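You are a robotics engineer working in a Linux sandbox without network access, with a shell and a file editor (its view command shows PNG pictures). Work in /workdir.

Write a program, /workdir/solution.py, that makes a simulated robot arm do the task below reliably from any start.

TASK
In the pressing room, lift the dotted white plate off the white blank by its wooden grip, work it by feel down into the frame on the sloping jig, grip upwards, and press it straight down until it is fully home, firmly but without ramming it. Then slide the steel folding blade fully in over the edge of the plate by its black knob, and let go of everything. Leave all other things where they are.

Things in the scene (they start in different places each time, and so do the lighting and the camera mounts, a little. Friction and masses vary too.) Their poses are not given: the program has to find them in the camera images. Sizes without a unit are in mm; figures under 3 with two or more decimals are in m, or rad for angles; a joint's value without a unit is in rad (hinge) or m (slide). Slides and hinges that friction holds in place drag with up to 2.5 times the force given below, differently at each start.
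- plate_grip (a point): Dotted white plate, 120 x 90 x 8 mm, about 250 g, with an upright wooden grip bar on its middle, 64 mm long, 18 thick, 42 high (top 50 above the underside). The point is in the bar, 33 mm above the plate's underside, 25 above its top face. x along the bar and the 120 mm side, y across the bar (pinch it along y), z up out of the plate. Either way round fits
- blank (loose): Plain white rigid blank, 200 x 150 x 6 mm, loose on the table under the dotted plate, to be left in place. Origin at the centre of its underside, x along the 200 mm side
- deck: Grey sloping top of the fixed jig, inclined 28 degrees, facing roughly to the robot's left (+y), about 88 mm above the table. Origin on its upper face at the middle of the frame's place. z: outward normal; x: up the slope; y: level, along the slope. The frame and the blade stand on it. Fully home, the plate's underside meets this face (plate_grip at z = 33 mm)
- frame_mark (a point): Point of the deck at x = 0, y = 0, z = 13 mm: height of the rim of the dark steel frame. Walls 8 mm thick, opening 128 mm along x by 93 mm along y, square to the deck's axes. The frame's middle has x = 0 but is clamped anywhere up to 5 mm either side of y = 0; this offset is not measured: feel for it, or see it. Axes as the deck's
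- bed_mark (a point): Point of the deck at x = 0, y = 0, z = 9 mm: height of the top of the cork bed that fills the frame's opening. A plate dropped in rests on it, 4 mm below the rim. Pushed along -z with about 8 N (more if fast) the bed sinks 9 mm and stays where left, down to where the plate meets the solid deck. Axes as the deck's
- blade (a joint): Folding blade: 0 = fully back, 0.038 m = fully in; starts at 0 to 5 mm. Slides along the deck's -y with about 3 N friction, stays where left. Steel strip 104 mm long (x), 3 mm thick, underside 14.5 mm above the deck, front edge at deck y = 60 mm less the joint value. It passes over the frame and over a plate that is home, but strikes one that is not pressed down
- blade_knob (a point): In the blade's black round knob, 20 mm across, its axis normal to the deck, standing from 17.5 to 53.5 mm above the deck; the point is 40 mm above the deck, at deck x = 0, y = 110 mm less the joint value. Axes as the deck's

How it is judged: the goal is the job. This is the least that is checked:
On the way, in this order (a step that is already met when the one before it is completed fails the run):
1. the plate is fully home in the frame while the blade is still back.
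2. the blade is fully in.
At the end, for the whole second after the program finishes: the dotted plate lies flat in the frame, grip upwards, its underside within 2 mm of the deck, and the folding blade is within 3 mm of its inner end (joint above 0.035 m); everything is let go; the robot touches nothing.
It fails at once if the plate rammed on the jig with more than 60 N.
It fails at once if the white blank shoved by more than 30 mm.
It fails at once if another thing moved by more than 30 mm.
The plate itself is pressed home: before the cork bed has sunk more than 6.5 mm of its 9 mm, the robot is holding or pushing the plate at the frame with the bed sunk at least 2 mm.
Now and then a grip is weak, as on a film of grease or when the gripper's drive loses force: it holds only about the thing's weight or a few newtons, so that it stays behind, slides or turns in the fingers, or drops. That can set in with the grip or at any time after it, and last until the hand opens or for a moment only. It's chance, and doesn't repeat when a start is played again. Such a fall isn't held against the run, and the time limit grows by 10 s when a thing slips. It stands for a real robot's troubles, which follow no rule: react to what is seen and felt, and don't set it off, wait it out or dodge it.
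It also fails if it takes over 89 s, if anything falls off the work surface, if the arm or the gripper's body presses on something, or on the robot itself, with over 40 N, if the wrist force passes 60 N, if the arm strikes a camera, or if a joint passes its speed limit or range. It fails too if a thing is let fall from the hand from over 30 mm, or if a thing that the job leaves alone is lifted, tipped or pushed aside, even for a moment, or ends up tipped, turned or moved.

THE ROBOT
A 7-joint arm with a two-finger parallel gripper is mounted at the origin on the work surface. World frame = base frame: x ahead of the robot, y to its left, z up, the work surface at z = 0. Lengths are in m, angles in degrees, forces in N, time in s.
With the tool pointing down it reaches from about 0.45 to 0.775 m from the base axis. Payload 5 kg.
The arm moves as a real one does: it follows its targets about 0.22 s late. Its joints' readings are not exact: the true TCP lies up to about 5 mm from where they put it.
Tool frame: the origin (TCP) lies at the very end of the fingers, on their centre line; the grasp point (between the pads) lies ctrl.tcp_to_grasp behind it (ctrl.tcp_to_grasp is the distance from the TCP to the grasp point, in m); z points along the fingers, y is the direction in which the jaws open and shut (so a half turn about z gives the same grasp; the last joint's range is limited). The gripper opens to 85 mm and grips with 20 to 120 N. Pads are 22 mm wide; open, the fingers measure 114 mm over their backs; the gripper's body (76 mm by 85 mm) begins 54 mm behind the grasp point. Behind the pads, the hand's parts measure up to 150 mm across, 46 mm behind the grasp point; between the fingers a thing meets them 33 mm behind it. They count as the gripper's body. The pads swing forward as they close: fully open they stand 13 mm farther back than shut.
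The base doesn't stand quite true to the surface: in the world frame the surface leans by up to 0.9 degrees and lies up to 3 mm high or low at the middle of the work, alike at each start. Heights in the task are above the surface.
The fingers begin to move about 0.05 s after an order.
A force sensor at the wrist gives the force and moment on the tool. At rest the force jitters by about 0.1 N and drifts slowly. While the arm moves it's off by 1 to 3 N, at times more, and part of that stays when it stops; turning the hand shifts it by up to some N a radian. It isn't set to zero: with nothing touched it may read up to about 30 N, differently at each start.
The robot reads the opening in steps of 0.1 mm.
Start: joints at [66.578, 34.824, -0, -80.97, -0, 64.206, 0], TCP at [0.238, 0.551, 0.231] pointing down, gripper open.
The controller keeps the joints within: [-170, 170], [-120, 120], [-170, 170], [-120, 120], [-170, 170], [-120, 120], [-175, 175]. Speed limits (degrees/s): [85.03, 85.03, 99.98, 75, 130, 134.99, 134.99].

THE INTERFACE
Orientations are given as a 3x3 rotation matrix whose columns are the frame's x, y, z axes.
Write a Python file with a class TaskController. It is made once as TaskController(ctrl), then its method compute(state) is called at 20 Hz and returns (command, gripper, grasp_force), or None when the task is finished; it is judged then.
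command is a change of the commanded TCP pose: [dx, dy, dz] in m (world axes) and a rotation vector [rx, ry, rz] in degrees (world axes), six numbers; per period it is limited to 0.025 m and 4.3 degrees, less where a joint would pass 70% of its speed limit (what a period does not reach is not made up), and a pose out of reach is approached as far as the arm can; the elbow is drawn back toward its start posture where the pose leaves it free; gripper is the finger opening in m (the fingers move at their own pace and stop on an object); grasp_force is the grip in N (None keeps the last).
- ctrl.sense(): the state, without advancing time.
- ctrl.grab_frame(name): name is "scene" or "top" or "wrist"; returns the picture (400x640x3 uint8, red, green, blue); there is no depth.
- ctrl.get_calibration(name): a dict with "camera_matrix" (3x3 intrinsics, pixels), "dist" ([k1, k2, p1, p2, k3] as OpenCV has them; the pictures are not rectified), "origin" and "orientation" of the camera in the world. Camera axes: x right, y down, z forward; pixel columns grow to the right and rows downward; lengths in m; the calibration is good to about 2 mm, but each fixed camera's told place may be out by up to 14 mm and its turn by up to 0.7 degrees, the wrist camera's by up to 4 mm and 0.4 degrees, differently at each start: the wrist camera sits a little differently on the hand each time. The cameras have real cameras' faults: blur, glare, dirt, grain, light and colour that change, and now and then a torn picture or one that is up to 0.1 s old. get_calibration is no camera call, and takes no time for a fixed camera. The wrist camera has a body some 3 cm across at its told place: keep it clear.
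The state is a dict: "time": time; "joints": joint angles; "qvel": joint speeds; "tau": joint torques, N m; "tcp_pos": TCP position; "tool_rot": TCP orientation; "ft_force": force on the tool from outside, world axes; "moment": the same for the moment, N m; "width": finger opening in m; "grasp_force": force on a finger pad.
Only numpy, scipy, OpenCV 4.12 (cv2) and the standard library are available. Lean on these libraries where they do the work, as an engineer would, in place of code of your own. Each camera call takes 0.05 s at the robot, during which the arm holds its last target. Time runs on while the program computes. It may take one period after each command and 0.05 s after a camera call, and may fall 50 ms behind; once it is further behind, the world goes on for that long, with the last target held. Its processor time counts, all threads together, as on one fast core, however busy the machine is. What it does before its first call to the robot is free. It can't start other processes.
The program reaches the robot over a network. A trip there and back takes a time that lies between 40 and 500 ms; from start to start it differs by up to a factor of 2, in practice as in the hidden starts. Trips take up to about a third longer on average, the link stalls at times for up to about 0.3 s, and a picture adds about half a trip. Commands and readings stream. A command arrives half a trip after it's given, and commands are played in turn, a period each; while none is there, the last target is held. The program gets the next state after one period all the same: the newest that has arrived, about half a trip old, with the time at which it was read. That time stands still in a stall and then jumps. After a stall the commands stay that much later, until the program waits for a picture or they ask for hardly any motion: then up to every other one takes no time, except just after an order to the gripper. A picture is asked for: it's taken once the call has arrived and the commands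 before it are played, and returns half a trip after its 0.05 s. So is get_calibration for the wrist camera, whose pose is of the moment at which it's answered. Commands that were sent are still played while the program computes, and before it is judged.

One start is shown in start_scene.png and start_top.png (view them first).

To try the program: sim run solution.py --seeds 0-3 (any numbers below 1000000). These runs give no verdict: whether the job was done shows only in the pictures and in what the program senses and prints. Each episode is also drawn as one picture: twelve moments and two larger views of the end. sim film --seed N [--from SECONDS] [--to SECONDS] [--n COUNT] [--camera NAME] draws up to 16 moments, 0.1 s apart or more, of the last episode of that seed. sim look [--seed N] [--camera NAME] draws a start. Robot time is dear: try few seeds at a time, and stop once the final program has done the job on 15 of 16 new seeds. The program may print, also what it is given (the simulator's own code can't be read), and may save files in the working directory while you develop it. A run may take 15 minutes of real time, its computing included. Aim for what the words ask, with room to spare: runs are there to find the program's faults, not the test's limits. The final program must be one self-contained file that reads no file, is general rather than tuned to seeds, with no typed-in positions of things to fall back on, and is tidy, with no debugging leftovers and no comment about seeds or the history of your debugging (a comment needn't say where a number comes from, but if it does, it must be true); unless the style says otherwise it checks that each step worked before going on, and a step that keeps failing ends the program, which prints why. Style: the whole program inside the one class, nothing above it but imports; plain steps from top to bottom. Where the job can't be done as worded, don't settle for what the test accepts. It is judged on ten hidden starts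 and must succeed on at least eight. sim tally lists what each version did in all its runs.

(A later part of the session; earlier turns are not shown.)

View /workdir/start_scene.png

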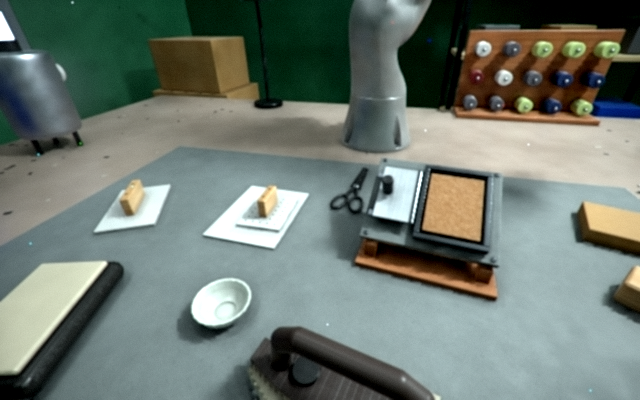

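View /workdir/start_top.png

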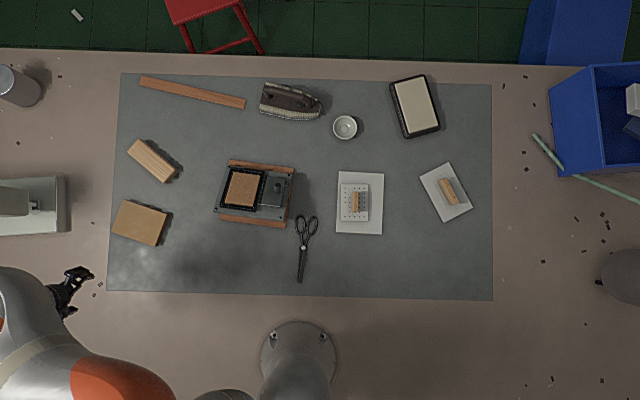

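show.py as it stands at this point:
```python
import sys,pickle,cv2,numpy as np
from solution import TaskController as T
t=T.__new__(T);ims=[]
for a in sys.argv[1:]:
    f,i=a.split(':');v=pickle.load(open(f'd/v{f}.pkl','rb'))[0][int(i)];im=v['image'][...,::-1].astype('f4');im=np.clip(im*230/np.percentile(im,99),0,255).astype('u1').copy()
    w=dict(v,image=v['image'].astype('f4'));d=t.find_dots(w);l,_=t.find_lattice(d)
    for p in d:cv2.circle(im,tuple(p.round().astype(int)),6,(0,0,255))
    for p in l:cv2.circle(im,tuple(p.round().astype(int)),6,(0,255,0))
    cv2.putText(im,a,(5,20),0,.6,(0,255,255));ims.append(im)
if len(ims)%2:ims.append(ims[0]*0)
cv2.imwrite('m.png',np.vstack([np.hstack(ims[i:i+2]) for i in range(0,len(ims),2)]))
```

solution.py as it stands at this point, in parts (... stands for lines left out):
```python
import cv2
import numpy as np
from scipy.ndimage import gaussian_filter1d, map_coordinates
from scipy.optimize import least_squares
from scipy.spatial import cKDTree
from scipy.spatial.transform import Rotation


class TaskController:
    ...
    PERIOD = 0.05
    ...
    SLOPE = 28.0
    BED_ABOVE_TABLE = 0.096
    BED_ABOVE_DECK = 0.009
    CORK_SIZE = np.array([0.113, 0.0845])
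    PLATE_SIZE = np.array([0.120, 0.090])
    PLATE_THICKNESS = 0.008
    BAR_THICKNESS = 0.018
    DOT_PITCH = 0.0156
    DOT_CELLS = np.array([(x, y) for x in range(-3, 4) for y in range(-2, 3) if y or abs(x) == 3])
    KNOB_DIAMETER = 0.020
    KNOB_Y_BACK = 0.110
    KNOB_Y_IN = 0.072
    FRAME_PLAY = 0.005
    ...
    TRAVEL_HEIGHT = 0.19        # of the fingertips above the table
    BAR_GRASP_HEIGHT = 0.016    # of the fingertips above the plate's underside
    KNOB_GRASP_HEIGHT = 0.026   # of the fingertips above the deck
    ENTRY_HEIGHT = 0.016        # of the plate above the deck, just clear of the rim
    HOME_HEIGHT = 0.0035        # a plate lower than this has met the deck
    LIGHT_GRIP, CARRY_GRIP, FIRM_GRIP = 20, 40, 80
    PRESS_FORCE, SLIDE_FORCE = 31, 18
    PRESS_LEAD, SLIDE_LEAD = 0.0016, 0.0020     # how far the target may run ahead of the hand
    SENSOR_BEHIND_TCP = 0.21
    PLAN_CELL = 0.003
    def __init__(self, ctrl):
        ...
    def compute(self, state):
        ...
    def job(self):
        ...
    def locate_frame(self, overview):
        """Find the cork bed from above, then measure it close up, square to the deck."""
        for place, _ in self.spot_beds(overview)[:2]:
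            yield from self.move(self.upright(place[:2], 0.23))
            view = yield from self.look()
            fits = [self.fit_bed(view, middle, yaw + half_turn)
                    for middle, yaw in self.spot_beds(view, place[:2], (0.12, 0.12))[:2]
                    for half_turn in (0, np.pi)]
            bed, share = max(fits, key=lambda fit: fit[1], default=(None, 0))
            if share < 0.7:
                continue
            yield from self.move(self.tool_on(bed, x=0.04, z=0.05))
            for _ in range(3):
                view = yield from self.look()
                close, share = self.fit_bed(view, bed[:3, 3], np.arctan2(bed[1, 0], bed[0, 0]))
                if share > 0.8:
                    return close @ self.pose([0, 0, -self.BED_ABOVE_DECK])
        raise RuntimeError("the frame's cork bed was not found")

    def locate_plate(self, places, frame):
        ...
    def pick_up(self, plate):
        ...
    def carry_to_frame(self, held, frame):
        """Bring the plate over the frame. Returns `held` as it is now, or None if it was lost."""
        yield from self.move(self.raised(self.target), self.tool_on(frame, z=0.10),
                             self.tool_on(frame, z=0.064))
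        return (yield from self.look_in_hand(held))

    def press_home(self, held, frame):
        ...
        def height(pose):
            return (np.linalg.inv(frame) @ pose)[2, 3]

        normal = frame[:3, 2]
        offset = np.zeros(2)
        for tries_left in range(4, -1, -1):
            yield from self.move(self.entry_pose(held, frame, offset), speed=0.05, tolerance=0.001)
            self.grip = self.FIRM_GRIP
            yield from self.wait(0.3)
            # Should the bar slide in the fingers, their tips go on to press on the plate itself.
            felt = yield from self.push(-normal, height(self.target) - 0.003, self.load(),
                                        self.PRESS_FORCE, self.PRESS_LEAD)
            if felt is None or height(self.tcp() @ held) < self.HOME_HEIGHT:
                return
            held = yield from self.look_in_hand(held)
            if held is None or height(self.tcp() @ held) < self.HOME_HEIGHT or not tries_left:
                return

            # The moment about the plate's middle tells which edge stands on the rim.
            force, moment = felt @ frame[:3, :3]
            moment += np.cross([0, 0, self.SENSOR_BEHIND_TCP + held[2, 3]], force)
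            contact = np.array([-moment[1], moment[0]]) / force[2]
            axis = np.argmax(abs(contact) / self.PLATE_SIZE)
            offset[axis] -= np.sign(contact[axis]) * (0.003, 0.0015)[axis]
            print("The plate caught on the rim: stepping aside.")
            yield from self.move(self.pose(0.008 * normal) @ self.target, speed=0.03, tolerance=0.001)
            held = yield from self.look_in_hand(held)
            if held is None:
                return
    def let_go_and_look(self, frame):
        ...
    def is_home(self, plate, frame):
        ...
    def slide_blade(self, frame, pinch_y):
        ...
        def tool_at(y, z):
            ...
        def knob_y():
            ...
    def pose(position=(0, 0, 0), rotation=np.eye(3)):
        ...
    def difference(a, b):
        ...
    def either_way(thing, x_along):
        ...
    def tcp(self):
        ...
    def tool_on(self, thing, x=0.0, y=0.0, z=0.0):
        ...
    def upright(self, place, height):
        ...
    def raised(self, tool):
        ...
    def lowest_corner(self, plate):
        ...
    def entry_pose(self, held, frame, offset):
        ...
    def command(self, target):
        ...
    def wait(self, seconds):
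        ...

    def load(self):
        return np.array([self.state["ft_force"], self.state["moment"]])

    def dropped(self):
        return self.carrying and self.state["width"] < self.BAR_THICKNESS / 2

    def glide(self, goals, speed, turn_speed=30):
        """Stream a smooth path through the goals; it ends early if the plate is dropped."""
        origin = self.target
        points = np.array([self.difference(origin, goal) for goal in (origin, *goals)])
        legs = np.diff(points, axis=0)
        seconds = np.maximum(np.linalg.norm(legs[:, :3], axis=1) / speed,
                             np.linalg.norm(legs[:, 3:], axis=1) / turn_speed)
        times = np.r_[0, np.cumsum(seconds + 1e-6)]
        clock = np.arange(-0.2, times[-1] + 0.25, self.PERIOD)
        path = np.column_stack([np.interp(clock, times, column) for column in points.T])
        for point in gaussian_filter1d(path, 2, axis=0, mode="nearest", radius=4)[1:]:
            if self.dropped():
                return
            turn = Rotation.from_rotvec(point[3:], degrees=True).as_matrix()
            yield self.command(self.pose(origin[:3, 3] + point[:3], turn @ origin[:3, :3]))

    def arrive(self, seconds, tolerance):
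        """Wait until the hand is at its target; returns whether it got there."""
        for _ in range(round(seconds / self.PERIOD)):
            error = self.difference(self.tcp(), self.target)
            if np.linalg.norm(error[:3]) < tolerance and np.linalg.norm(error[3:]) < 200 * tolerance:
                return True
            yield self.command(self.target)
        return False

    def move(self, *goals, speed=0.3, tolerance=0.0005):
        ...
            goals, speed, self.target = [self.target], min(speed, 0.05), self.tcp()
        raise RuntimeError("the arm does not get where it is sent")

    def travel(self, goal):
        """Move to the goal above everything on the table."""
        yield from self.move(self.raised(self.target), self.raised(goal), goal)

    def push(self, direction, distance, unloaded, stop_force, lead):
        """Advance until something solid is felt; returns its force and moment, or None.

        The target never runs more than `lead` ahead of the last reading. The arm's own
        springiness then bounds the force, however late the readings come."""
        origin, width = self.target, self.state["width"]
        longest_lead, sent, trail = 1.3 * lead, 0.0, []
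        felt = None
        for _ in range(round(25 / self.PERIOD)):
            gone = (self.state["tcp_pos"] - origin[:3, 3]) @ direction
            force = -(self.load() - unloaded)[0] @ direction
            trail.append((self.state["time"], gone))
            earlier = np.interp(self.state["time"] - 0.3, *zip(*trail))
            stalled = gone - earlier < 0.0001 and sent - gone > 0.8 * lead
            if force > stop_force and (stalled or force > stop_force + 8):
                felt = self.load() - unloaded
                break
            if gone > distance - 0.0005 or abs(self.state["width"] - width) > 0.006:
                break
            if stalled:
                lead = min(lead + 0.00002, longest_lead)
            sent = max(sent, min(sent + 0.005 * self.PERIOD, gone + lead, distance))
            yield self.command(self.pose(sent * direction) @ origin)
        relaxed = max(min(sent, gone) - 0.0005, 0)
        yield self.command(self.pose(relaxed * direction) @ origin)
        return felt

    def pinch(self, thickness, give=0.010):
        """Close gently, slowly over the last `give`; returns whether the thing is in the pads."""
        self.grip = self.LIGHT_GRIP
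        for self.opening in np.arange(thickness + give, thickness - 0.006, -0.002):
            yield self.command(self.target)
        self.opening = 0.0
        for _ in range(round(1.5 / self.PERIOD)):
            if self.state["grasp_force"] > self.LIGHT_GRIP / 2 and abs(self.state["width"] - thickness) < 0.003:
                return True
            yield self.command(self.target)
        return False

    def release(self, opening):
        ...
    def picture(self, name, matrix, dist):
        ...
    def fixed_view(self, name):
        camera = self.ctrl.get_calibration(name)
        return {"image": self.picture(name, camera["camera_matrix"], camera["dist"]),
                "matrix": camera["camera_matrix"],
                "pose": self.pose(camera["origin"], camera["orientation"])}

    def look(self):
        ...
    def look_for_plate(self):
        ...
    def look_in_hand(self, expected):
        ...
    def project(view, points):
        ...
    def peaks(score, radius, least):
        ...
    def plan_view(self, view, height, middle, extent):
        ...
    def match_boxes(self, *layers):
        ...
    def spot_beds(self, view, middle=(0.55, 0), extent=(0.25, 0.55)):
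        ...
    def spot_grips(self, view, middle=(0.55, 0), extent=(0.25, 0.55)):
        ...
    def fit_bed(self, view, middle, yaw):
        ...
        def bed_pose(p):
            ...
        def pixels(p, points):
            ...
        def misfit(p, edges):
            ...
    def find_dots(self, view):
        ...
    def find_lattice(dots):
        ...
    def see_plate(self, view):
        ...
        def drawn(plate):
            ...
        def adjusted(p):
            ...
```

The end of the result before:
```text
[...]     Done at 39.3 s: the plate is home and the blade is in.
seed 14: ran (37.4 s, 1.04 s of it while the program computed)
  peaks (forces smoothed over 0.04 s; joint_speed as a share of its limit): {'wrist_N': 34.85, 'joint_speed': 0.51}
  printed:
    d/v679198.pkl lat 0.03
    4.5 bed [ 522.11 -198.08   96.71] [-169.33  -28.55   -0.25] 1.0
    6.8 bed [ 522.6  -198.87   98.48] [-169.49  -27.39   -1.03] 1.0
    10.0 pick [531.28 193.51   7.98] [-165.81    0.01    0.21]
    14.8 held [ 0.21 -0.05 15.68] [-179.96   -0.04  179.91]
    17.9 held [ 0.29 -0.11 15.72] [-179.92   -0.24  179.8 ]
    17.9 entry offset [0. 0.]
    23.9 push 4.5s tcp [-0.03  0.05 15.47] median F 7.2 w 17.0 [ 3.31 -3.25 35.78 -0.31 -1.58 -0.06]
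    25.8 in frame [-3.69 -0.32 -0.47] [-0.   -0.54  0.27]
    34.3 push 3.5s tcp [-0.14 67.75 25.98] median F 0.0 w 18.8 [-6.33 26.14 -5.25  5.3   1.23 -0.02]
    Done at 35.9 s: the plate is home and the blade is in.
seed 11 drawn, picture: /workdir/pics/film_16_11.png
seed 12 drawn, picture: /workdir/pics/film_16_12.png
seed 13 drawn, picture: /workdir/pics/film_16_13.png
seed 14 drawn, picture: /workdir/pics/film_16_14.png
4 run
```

```bash
cd /workdir; python3 - <<'E'
d=open('dbg.py').read()
d=d.replace("    def push(s","""    def job(s):
        yield from super().job()
        s.log('AUDIT');s.opening=0.085
        yield from s.move(s.tool_on(s.fr,x=0.04,y=0.035,z=0.09)); yield from s.look()
        yield from s.travel(s.start)
    def push(s""")
open('dbg.py','w').write(d)
E
cat > audit.py <<'E'
import sys,pickle,cv2,numpy as np
from solution import TaskController as T
t=T.__new__(T);rows=[]
for f in sys.argv[1:]:
    V,tr,fr=pickle.load(open(f'd/v{f}.pkl','rb'))
    X,Y=np.mgrid[-.09:.09:.0005,-.08:.15:.0005]
    def rect(z):
        uv=t.project(V[-2],np.dstack([X,Y,0*X+z])@fr[:3,:3].T+fr[:3,3]).astype('f4');o=cv2.remap(V[-2]['image'],uv,None,cv2.INTER_CUBIC).astype('f4');return (np.clip(o/np.percentile(o,99),0,1)**.7*255).astype('u1')[...,::-1].copy()
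    a=rect(0.0175);b=rect(0)
    a[:45]=b[:45];a[-45:]=b[-45:]
    cv2.putText(a,f,(5,200),0,.5,(0,255,255))
    g=[cv2.GaussianBlur(V[i]['image'].astype('f4').mean(2),(0,0),.7) for i in (0,-1)]
    g=[np.clip(x/np.median(x)*100,0,255).astype('u1')[60:300,100:520] for x in g]
    ov=cv2.resize(np.dstack([g[0],g[1],g[1]]),None,fx=1.5,fy=1.5,interpolation=cv2.INTER_CUBIC)
    rows.append(np.hstack([a,ov]))
    # blank shift
    P=t.spot_grips(dict(V[0],image=V[0]['image'].astype('f4')))[0];u,v=t.project(V[0],P).astype(int)
    A,B=[cv2.GaussianBlur(V[i]['image'].astype('f4').mean(2),(0,0),.8)[v-55:v+55,u-50:u+50] for i in (0,-1)]
    th=(np.median(B[50:60,45:55])+np.percentile(B,20))/2;n,l=cv2.connectedComponents((B>th).astype('u1'));m=(l==l[55,50]).astype('u1');k=np.ones((5,5),'u1');ring=cv2.dilate(m,k)-cv2.erode(m,k)
    try: W=cv2.findTransformECC(A,B,np.eye(2,3,dtype='f4'),cv2.MOTION_EUCLIDEAN,(3,50,1e-5),ring,1)[1];print(f,'blank shift mm',((W@[50,55,1]-[50,55])*3.27).round(1),'deg %.2f'%np.degrees(W[1,0]))
    except Exception as e: print(f,'ecc fail')
if len(rows)%2: rows.append(rows[0]*0)
cv2.imwrite('m.png',np.vstack([np.hstack(rows[i:i+2]) for i in range(0,len(rows),2)]))
E
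cat solution.py dbg.py > dev.py; sim run dev.py --seeds 1 | tee log;  sim run dev.py --seeds 20-22 | tee -a log; python3 audit.py $(grep -oP 'd/v\K\d+' log)
```

View /workdir/m.png

```text
seed 1: ran (49.52 s, 1.14 s of it while the program computed)
  peaks (forces smoothed over 0.04 s; joint_speed as a share of its limit): {'wrist_N': 36.61, 'joint_speed': 0.53}
  printed:
    d/v290209.pkl lat 0.06
    4.5 bed [ 504.02 -191.97   97.37] [-166.66  -28.19   -0.12] 1.0
    6.9 bed [ 503.99 -192.68   98.57] [-166.76  -27.93   -0.79] 1.0
    10.2 pick [484.52 216.24   7.89] [169.16  -0.44  -0.3 ]
    15.1 held [-0.05 -3.66 30.75] [179.92   0.35 179.96]
    The plate slips in the fingers: setting it down.
    The plate is not home: taking it again.
    17.5 pick [485.75 220.31   8.29] [169.29  -0.32  -0.09]
    22.1 held [-0.01 -3.7  15.88] [179.97   0.27 179.76]
    25.3 held [-0.33 -3.69 20.22] [ 179.91    0.73 -179.98]
    25.3 entry offset [0. 0.]
    31.7 push 4.8s tcp [-0.28  3.73 19.75] median F 7.3 w 16.7 [ 6.71 -3.45 36.87 -0.59 -1.65 -0.01]
    33.6 in frame [-3.76 -0.27 -0.56] [-0.02 -0.32 -0.1 ]
    41.0 push 2.3s tcp [-0.21 77.9  26.35] median F 0.1 w 18.8 [-5.44 26.43  1.63  5.3   1.08 -0.02]
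    Done at 42.7 s: the plate is home and the blade is in.
    42.7 AUDIT
seed 1 drawn, picture: /workdir/pics/film_17_1.png
1 run
seed 20: ran (46.8 s, 1.04 s of it while the program computed)
  peaks (forces smoothed over 0.04 s; joint_speed as a share of its limit): {'wrist_N': 32.16, 'joint_speed': 0.65}
  printed:
    d/v399657.pkl lat 0.07
    4.3 bed [522.6  186.49  99.88] [-167.7   -28.46   -0.33] 1.0
    6.8 bed [524.02 186.54 100.73] [-167.78  -28.01   -0.35] 1.0
    10.1 pick [ 498.62 -198.84    7.34] [-175.65   -0.24   -0.54]
    15.0 held [ 0.43 -0.84 15.78] [179.95  -0.11 179.96]
    21.2 held [ 0.49 -0.8  15.85] [179.96  -0.22 179.98]
    21.2 entry offset [0. 0.]
    28.4 push 5.6s tcp [ 0.26  0.88 15.38] median F 7.1 w 16.9 [ 3.06  1.9  32.17 -0.1  -1.21  0.05]
    30.4 in frame [-3.84 -0.04 -0.66] [ 0.07 -0.47 -0.26]
    38.7 push 3.2s tcp [-0.11 71.34 26.43] median F 0.1 w 18.7 [-0.92 25.27  7.31  5.12  0.18 -0.02]
    Done at 40.5 s: the plate is home and the blade is in.
    40.5 AUDIT
seed 21: ran (44.41 s, 1.15 s of it while the program computed)
  peaks (forces smoothed over 0.04 s; joint_speed as a share of its limit): {'wrist_N': 34.25, 'joint_speed': 0.52}
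  printed:
    d/v352831.pkl lat 0.07
    4.3 bed [532.39 187.66  98.56] [168.29 -28.48   0.22] 1.0
    6.8 bed [533.11 188.41  99.22] [168.52 -27.67   0.03] 1.0
    10.0 pick [ 526.96 -195.92    6.61] [-170.66   -0.17   -0.29]
    15.1 held [ 0.21 -0.82 15.66] [-179.99    0.08 -179.92]
    18.3 held [ 0.24 -0.73 15.75] [ 179.96   -0.1  -179.89]
    18.3 entry offset [0. 0.]
    25.2 push 5.2s tcp [-0.04  0.8  15.84] median F 7.0 w 16.9 [ 3.58  3.93 33.38 -0.02 -1.58  0.11]
    27.3 in frame [-3.79  0.36 -0.18] [-179.97    0.46    0.3 ]
    35.9 push 3.3s tcp [-0.2  70.97 26.6 ] median F 0.1 w 18.8 [ 2.51 26.05 16.76  5.14 -0.49  0.01]
    Done at 37.6 s: the plate is home and the blade is in.
    37.6 AUDIT
seed 22: ran (41.88 s, 1.15 s of it while the program computed)
  peaks (forces smoothed over 0.04 s; joint_speed as a share of its limit): {'wrist_N': 34.97, 'joint_speed': 0.55}
  printed:
    d/v933400.pkl lat 0.05
    4.6 bed [ 512.79 -178.19   95.47] [-175.09  -28.5    -0.24] 1.0
    7.2 bed [ 512.18 -178.39   97.06] [-175.15  -27.43   -0.34] 1.0
    10.2 pick [507.76 183.53   6.18] [-169.21    0.07    0.21]
    15.0 held [ 0.05 -0.51 15.69] [179.94  -0.05 179.95]
    18.0 held [ 0.08 -0.51 15.75] [179.92  -0.06 179.96]
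    18.0 entry offset [0. 0.]
    24.7 push 5.1s tcp [-0.33  0.66 15.13] median F 7.2 w 17.0 [ 2.91  1.07 36.33 -0.65 -0.97 -0.  ]
    26.6 in frame [-3.75 -0.18 -0.95] [ 0.02 -0.45 -0.46]
    33.6 push 2.0s tcp [-0.28 75.9  26.7 ] median F 0.2 w 18.8 [-4.45 25.47 10.17  4.94  0.88 -0.01]
    Done at 35.3 s: the plate is home and the blade is in.
    35.3 AUDIT
seed 20 drawn, picture: /workdir/pics/film_20_20.png
seed 21 drawn, picture: /workdir/pics/film_20_21.png
seed 22 drawn, picture: /workdir/pics/film_20_22.png
3 run
290209 blank shift mm [ 0.  -0.1] deg 0.05
399657 blank shift mm [-0.3  2.1] deg -0.08
352831 blank shift mm [0.4 0.2] deg -0.11
933400 blank shift mm [-0.1 -1.3] deg 0.04
```

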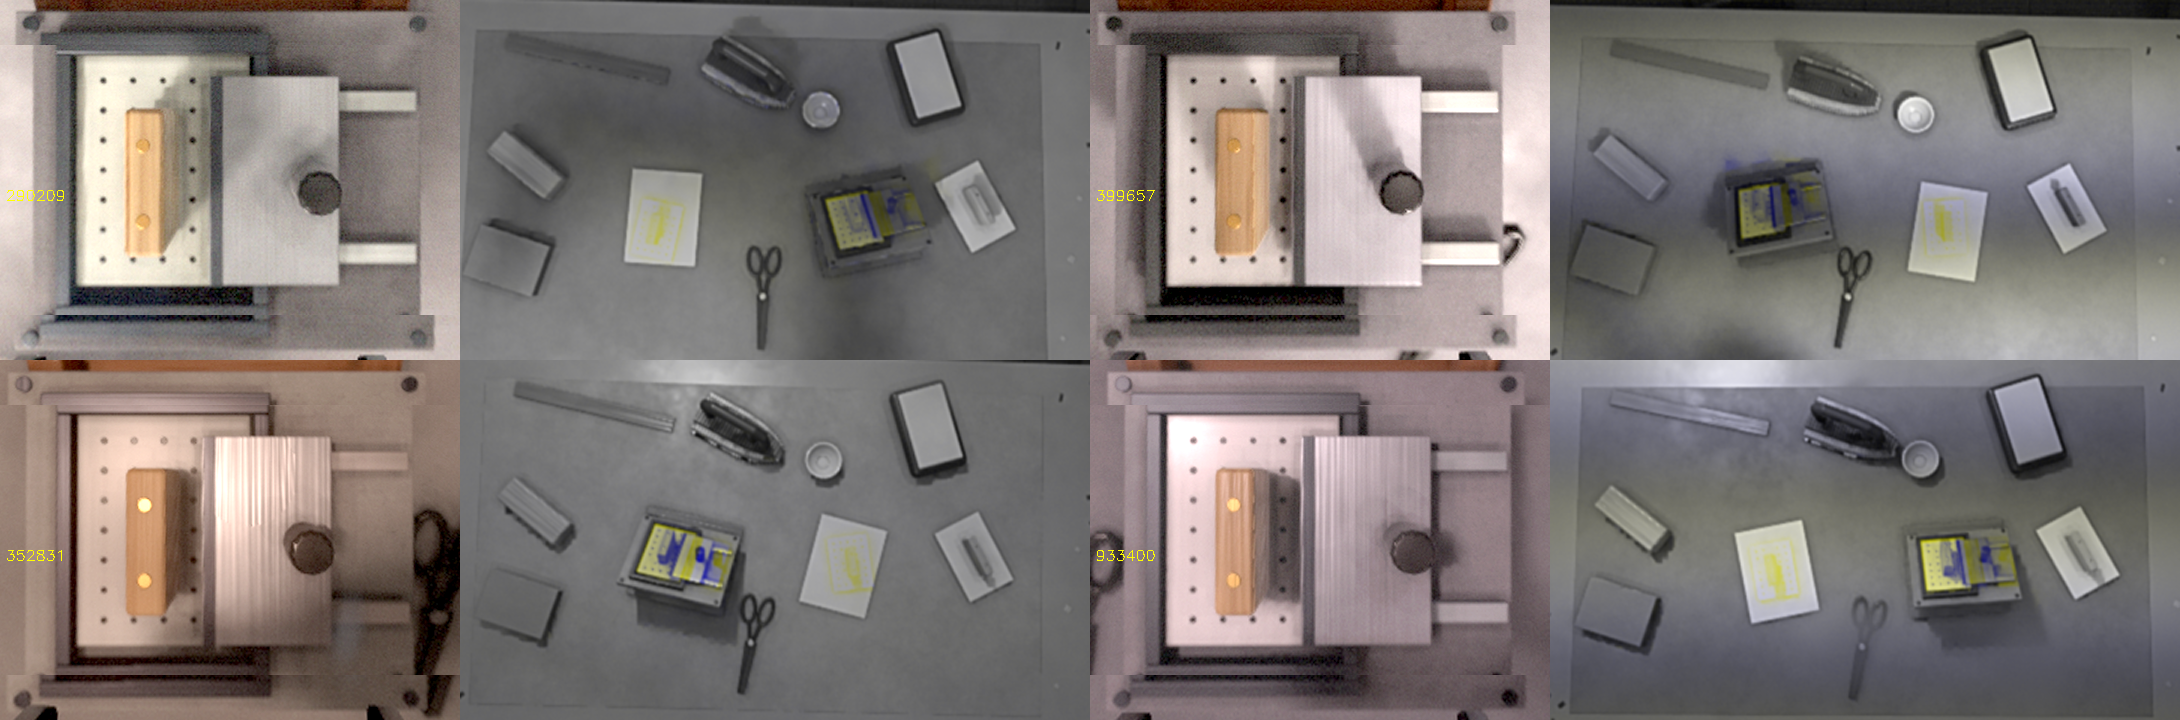

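```bash
cd /workdir; python3 - <<'E'
s=open('solution.py').read()
def rep(a,b,n=1):
    global s
    assert s.count(a)>=1,a
    s=s.replace(a,b)
i=s.index("        for place, _ in self.spot_beds(overview)");j=s.index("        raise RuntimeError(\"the frame's cork")
s=s[:i]+'''        for (place, _), height in product(self.spot_beds(overview)[:2], (0.23, 0.26)):
            yield from self.move(self.upright(place[:2], height))
            view = yield from self.look()
            # Only the perspective tells which end of the bed is the high one: try both.
            fits = [self.fit_bed(view, middle, yaw + half_turn)
                    for middle, yaw in self.spot_beds(view, place[:2], (0.12, 0.12))[:2]
                    for half_turn in (0, np.pi)]
            bed, share = max(fits, key=lambda fit: fit[1], default=(None, 0))
            if share < 0.7:
                continue
            # Glare or dirt may hide an edge from one spot and not from the next.
            for x, least_share in (0.04, 0.9), (0.025, 0.8), (0.055, 0.7):
                yield from self.move(self.tool_on(bed, x=x, z=0.05))
                view = yield from self.look()
                close, share = self.fit_bed(view, bed[:3, 3], np.arctan2(bed[1, 0], bed[0, 0]))
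                if share > least_share:
                    return close @ self.pose([0, 0, -self.BED_ABOVE_DECK])
'''+s[j:]
rep("import cv2\n","from itertools import product\n\nimport cv2\n")
rep("self.tool_on(frame, z=0.064))","self.tool_on(frame, z=0.064), speed=0.22)")
rep("turn_speed=30","turn_speed=25")
rep("height(self.target) - 0.003","height(self.target) - 0.001")
rep('''            held = yield from self.look_in_hand(held)
            if held is None or height(self.tcp() @ held) < self.HOME_HEIGHT or not tries_left:
                return
''','''            seen = yield from self.look_in_hand(held)
            if (seen is None or height(self.tcp() @ seen) < self.HOME_HEIGHT
                    or abs(seen[2, 3] - held[2, 3]) > 0.004 or not tries_left):
                return
''')
rep('''        for self.opening in np.arange(thickness + give, thickness - 0.006, -0.002):
''','''        for opening in np.arange(thickness + give, thickness - 0.006, -0.002):
            self.opening = opening
''')
rep('''            if self.state["grasp_force"] > self.LIGHT_GRIP / 2 and abs(self.state["width"] - thickness) < 0.003:
''','''            squeezing = self.state["grasp_force"] > self.LIGHT_GRIP / 2
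            if squeezing and abs(self.state["width"] - thickness) < 0.003:
''')
rep('''"""Wait until the hand is at its target; returns whether it got there."""''','''"""Wait until the hand is within `tolerance` (and 0.2 degrees per mm of it) of its target."""''')
rep('''        camera = self.ctrl.get_calibration(name)
        return {"image": self.picture(name, camera["camera_matrix"], camera["dist"]),
''','''        """A fixed camera's view: the median of three pictures, against grain and tears."""
        camera = self.ctrl.get_calibration(name)
        pictures = [self.picture(name, camera["camera_matrix"], camera["dist"]) for _ in range(3)]
        return {"image": np.median(pictures, axis=0),
''')
open('solution.py','w').write(s)
E
cat > knob.py <<'E'
def inject(s,r):
    y=(np.linalg.inv(s.fr)@s.target)[1,3] if s.fr is not None else 0
    if s.phase=='' and s.grip==40 and not s.carrying and not s.fired and 0.08<y<0.095: s.fired=1;s.log('INJECT')
    if s.fired==1:
        if s.opening>0.03: s.fired=2
        else: return r[0],0.045,r[2]
    return r
E
(cat solution.py dbg.py drop.py; echo "COND=lambda s:(np.linalg.inv(s.fr)@s.target)[2,3]<0.07 and abs(s.target[1,3]-s.fr[1,3])<0.02") > dev.py; sim run dev.py --seeds 30 | tee log
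cat solution.py dbg.py knob.py > dev.py; sim run dev.py --seeds 31 | tee -a log
(cat solution.py dbg.py drop.py; echo "COND=lambda s:abs(s.target[1,3]-s.fr[1,3])<0.06") > dev.py; sim run dev.py --seeds 32-33 | tee -a log;  python3 audit.py $(grep -oP 'd/v\K\d+' log)
```

```text
seed 30: ran (57.94 s, 1.22 s of it while the program computed)
  peaks (forces smoothed over 0.04 s; joint_speed as a share of its limit): {'wrist_N': 36.94, 'joint_speed': 0.68}
  printed:
    d/v861064.pkl lat 0.04
    4.8 bed [502.83 185.49  97.13] [-177.07  -28.39   -0.18] 1.0
    7.2 bed [502.52 185.15  99.23] [-177.16  -27.72   -0.79] 1.0
    10.3 pick [ 527.24 -194.74    4.19] [-174.98    0.25   -0.49]
    14.8 held [-0.07 -1.01 15.67] [-179.97    0.16  179.7 ]
    17.6 INJECT [0.54 0.16 0.18]
    The plate has left the fingers.
    18.3 held None
    19.3 NO PLATE 6
    19.6 NO PLATE 7
    The plate is not home: taking it again.
    22.0 pick [694.46 178.41  -0.92] [-169.52    0.09   -0.33]
    30.6 held [-0.   -0.89 15.68] [-179.96    0.09  179.67]
    33.9 held [ 0.1  -0.87 15.78] [-179.98   -0.14  179.91]
    33.9 entry offset [0. 0.]
    39.9 push 4.5s tcp [-0.05  0.8  14.84] median F 5.5 w 17.0 [ 8.01  0.22 37.45  0.59 -1.9  -0.05]
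    41.8 in frame [-3.8  -0.2  -1.04] [ 0.07 -0.2   0.13]
    49.5 push 2.8s tcp [-0.15 71.29 26.15] median F 0.3 w 18.8 [-0.76 26.34  4.07  5.42  0.17 -0.05]
    Done at 51.2 s: the plate is home and the blade is in.
    51.2 AUDIT
seed 30 drawn, picture: /workdir/pics/film_21_30.png
1 run
seed 31: ran (54.16 s, 0.95 s of it while the program computed)
  peaks (forces smoothed over 0.04 s; joint_speed as a share of its limit): {'wrist_N': 34.06, 'joint_speed': 0.62}
  printed:
    d/v416856.pkl lat 0.05
    5.1 bed [ 526.12 -213.56   96.2 ] [179.15 -28.2   -0.25] 1.0
    7.5 bed [ 526.63 -213.42   96.35] [179.12 -28.01  -0.28] 1.0
    10.9 pick [523.8  177.54   6.85] [177.99  -0.8   -0.1 ]
    15.5 held [ 0.39  1.97 15.65] [-179.74   -0.15 -179.72]
    19.3 held [ 0.52  1.97 15.65] [-179.75   -0.29 -179.68]
    19.3 entry offset [0. 0.]
    25.6 push 4.6s tcp [ 0.29 -1.97 15.23] median F 7.2 w 17.0 [ 5.62 -3.5  34.67 -0.39 -1.49 -0.03]
    27.5 in frame [-3.88  0.23 -0.33] [ 0.11 -0.13  0.08]
    31.5 INJECT
    37.2 push 4.6s tcp [ 0.04 60.47 26.04] median F 0.2 w 45.0 None
    The blade is not in: taking the knob again.
    41.5 push 1.8s tcp [-0.01 69.44 26.18] median F 4.0 w 18.8 [-3.04 25.58  1.12  4.95  0.54  0.07]
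    Done at 43.2 s: the plate is home and the blade is in.
    43.2 AUDIT
seed 31 drawn, picture: /workdir/pics/film_22_31.png
1 run
seed 32: ran (51.62 s, 1.34 s of it while the program computed)
  peaks (forces smoothed over 0.04 s; joint_speed as a share of its limit): {'wrist_N': 5.84, 'joint_speed': 0.69}
  printed:
    d/v545300.pkl lat 0.05
    5.0 bed [ 525.05 -185.21   97.97] [174.97 -28.27  -0.09] 1.0
    7.5 bed [ 526.54 -185.88   98.73] [174.82 -28.12  -0.48] 1.0
    10.6 pick [494.75 183.5    8.61] [-169.85   -0.23   -0.61]
    15.5 held [ 0.28 -1.45 15.83] [-179.58   -0.12  179.68]
    17.8 INJECT [ 0.54 -0.06  0.18]
    The plate has left the fingers.
    18.9 held None
    19.6 NO PLATE 6
    19.9 NO PLATE 7
    22.3 NO PLATE 8
    22.6 NO PLATE 9
    24.0 NO PLATE 10
    24.3 NO PLATE 11
    36.3 NO PLATE 13
    36.6 NO PLATE 14
    42.4 NO PLATE 15
    42.7 NO PLATE 16
    44.8 NO PLATE 17
    45.1 NO PLATE 18
    Giving up at 49.0 s: the dotted plate was not found lying grip upwards
seed 33: ran (58.48 s, 1.11 s of it while the program computed)
  peaks (forces smoothed over 0.04 s; joint_speed as a share of its limit): {'wrist_N': 35.64, 'joint_speed': 0.44}
  printed:
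    d/v120331.pkl lat 0.04
    5.0 bed [516.08 177.47  97.6 ] [172.66 -28.19  -0.03] 1.0
    7.5 bed [515.93 177.02  97.05] [172.66 -28.06  -0.44] 1.0
    10.5 pick [ 518.8  -182.1     4.49] [-178.85   -0.43   -0.55]
    15.1 held [ 0.26 -0.85 15.45] [-179.65   -0.2   179.93]
    17.4 INJECT [0.55 0.05 0.18]
    The plate has left the fingers.
    18.4 held None
    19.2 NO PLATE 6
    19.5 NO PLATE 7
    The plate is not home: taking it again.
    21.9 pick [727.66 149.14  -0.62] [127.22  -0.31  -0.1 ]
    28.9 held [ 0.06 -0.81 15.81] [-179.66    0.15  179.88]
    33.0 held [ 5.68 -0.84 19.74] [-179.62   -5.91  179.86]
    33.0 entry offset [0. 0.]
    39.3 push 4.8s tcp [ 3.45  0.8  19.37] median F 7.3 w 16.8 [ 3.8   1.02 36.79  0.29 -1.88  0.  ]
    41.3 in frame [-3.86  0.07 -0.84] [ 0.02 -0.08  0.21]
    49.5 push 3.2s tcp [-0.   70.79 26.19] median F 0.4 w 18.8 [ 2.75 26.49  7.36  5.34 -0.54  0.06]
    Done at 51.2 s: the plate is home and the blade is in.
    51.2 AUDIT
seed 32 drawn, picture: /workdir/pics/film_24_32.png
seed 33 drawn, picture: /workdir/pics/film_24_33.png
2 run
861064 blank shift mm [0.1 0.7] deg -0.13
416856 blank shift mm [-0. -0.] deg 0.03
545300 blank shift mm [0.7 0.5] deg -0.31
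120331 blank shift mm [0.3 0.3] deg 0.01
```

```bash
cd /workdir; cp m.png audit.png; sim film --seed 32 --from 17.6 --to 19.2 --n 12; sim film --seed 33 --from 17.3 --to 19 --n 12
```

View /workdir/pics/film_24_32.png

View /workdir/audit.png

```text
picture: /workdir/pics/part_0_32.png
picture: /workdir/pics/part_1_33.png
```

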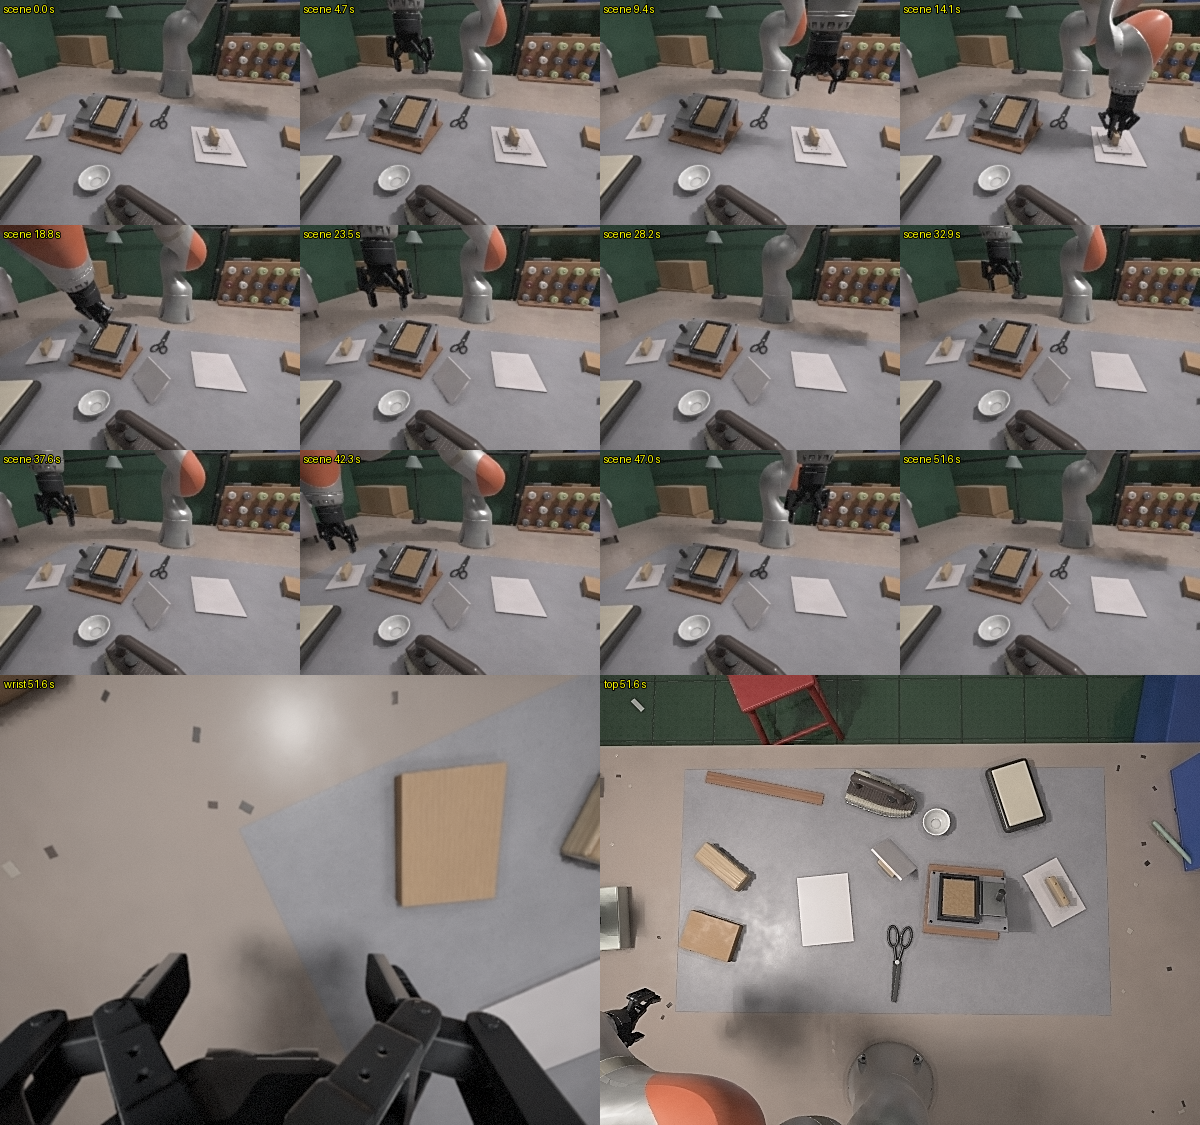

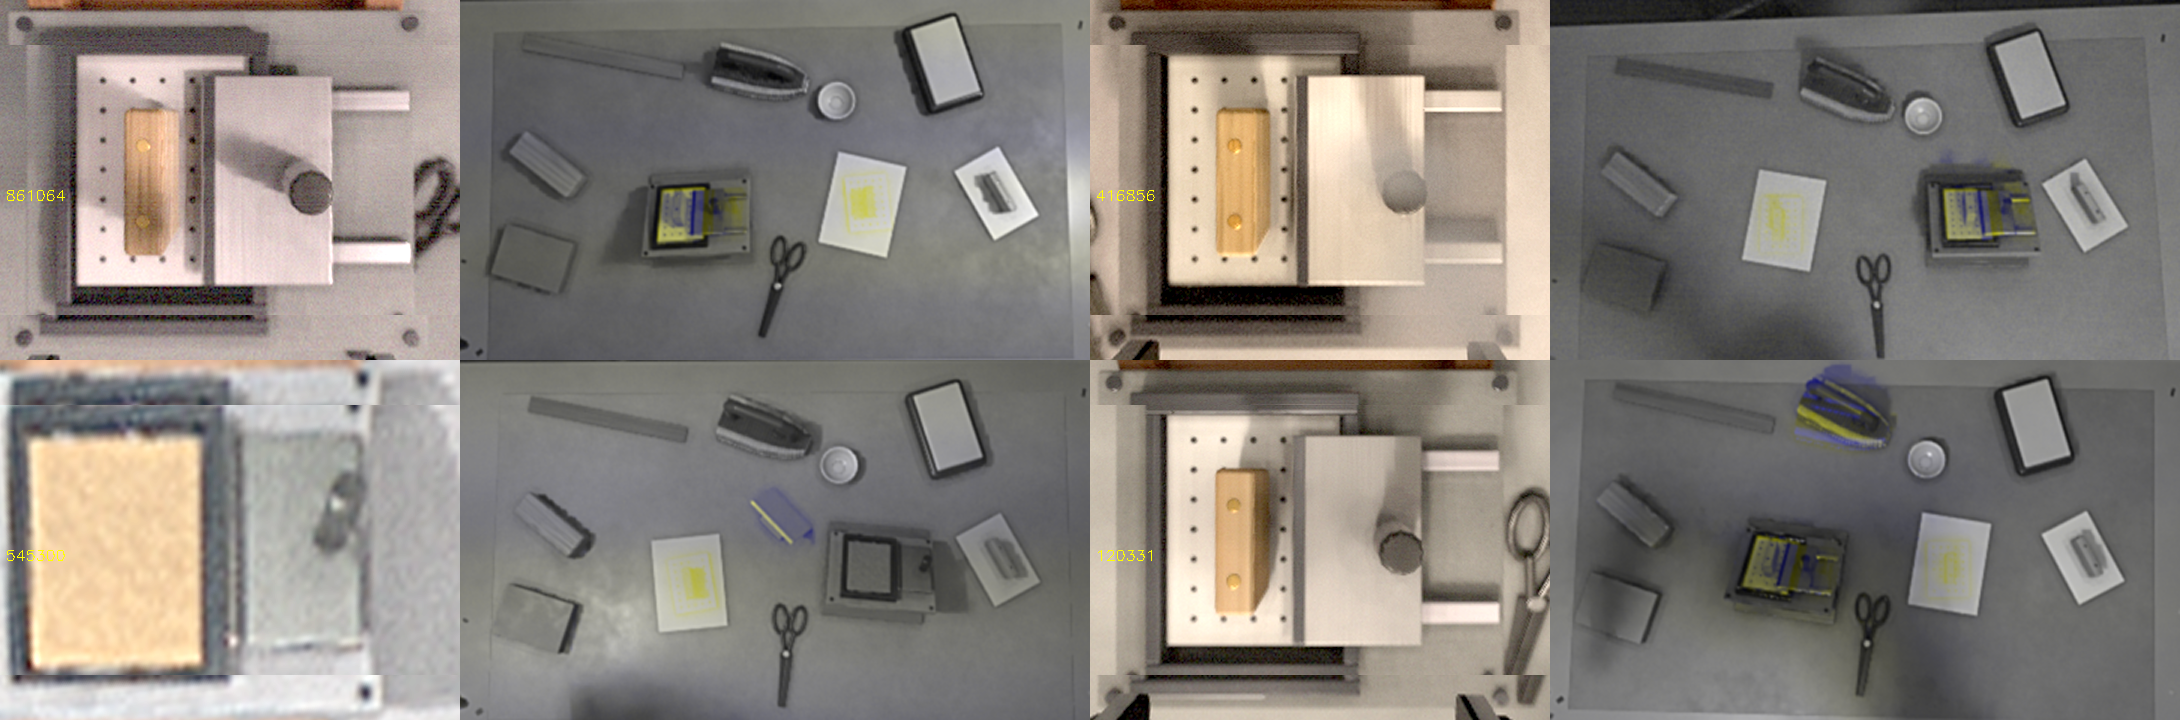

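```bash
cd /workdir; sim film --seed 33 --from 17 --to 32 --n 16
```

View /workdir/pics/part_1_33.png

View /workdir/pics/part_2_33.png

```text
picture: /workdir/pics/part_2_33.png
```

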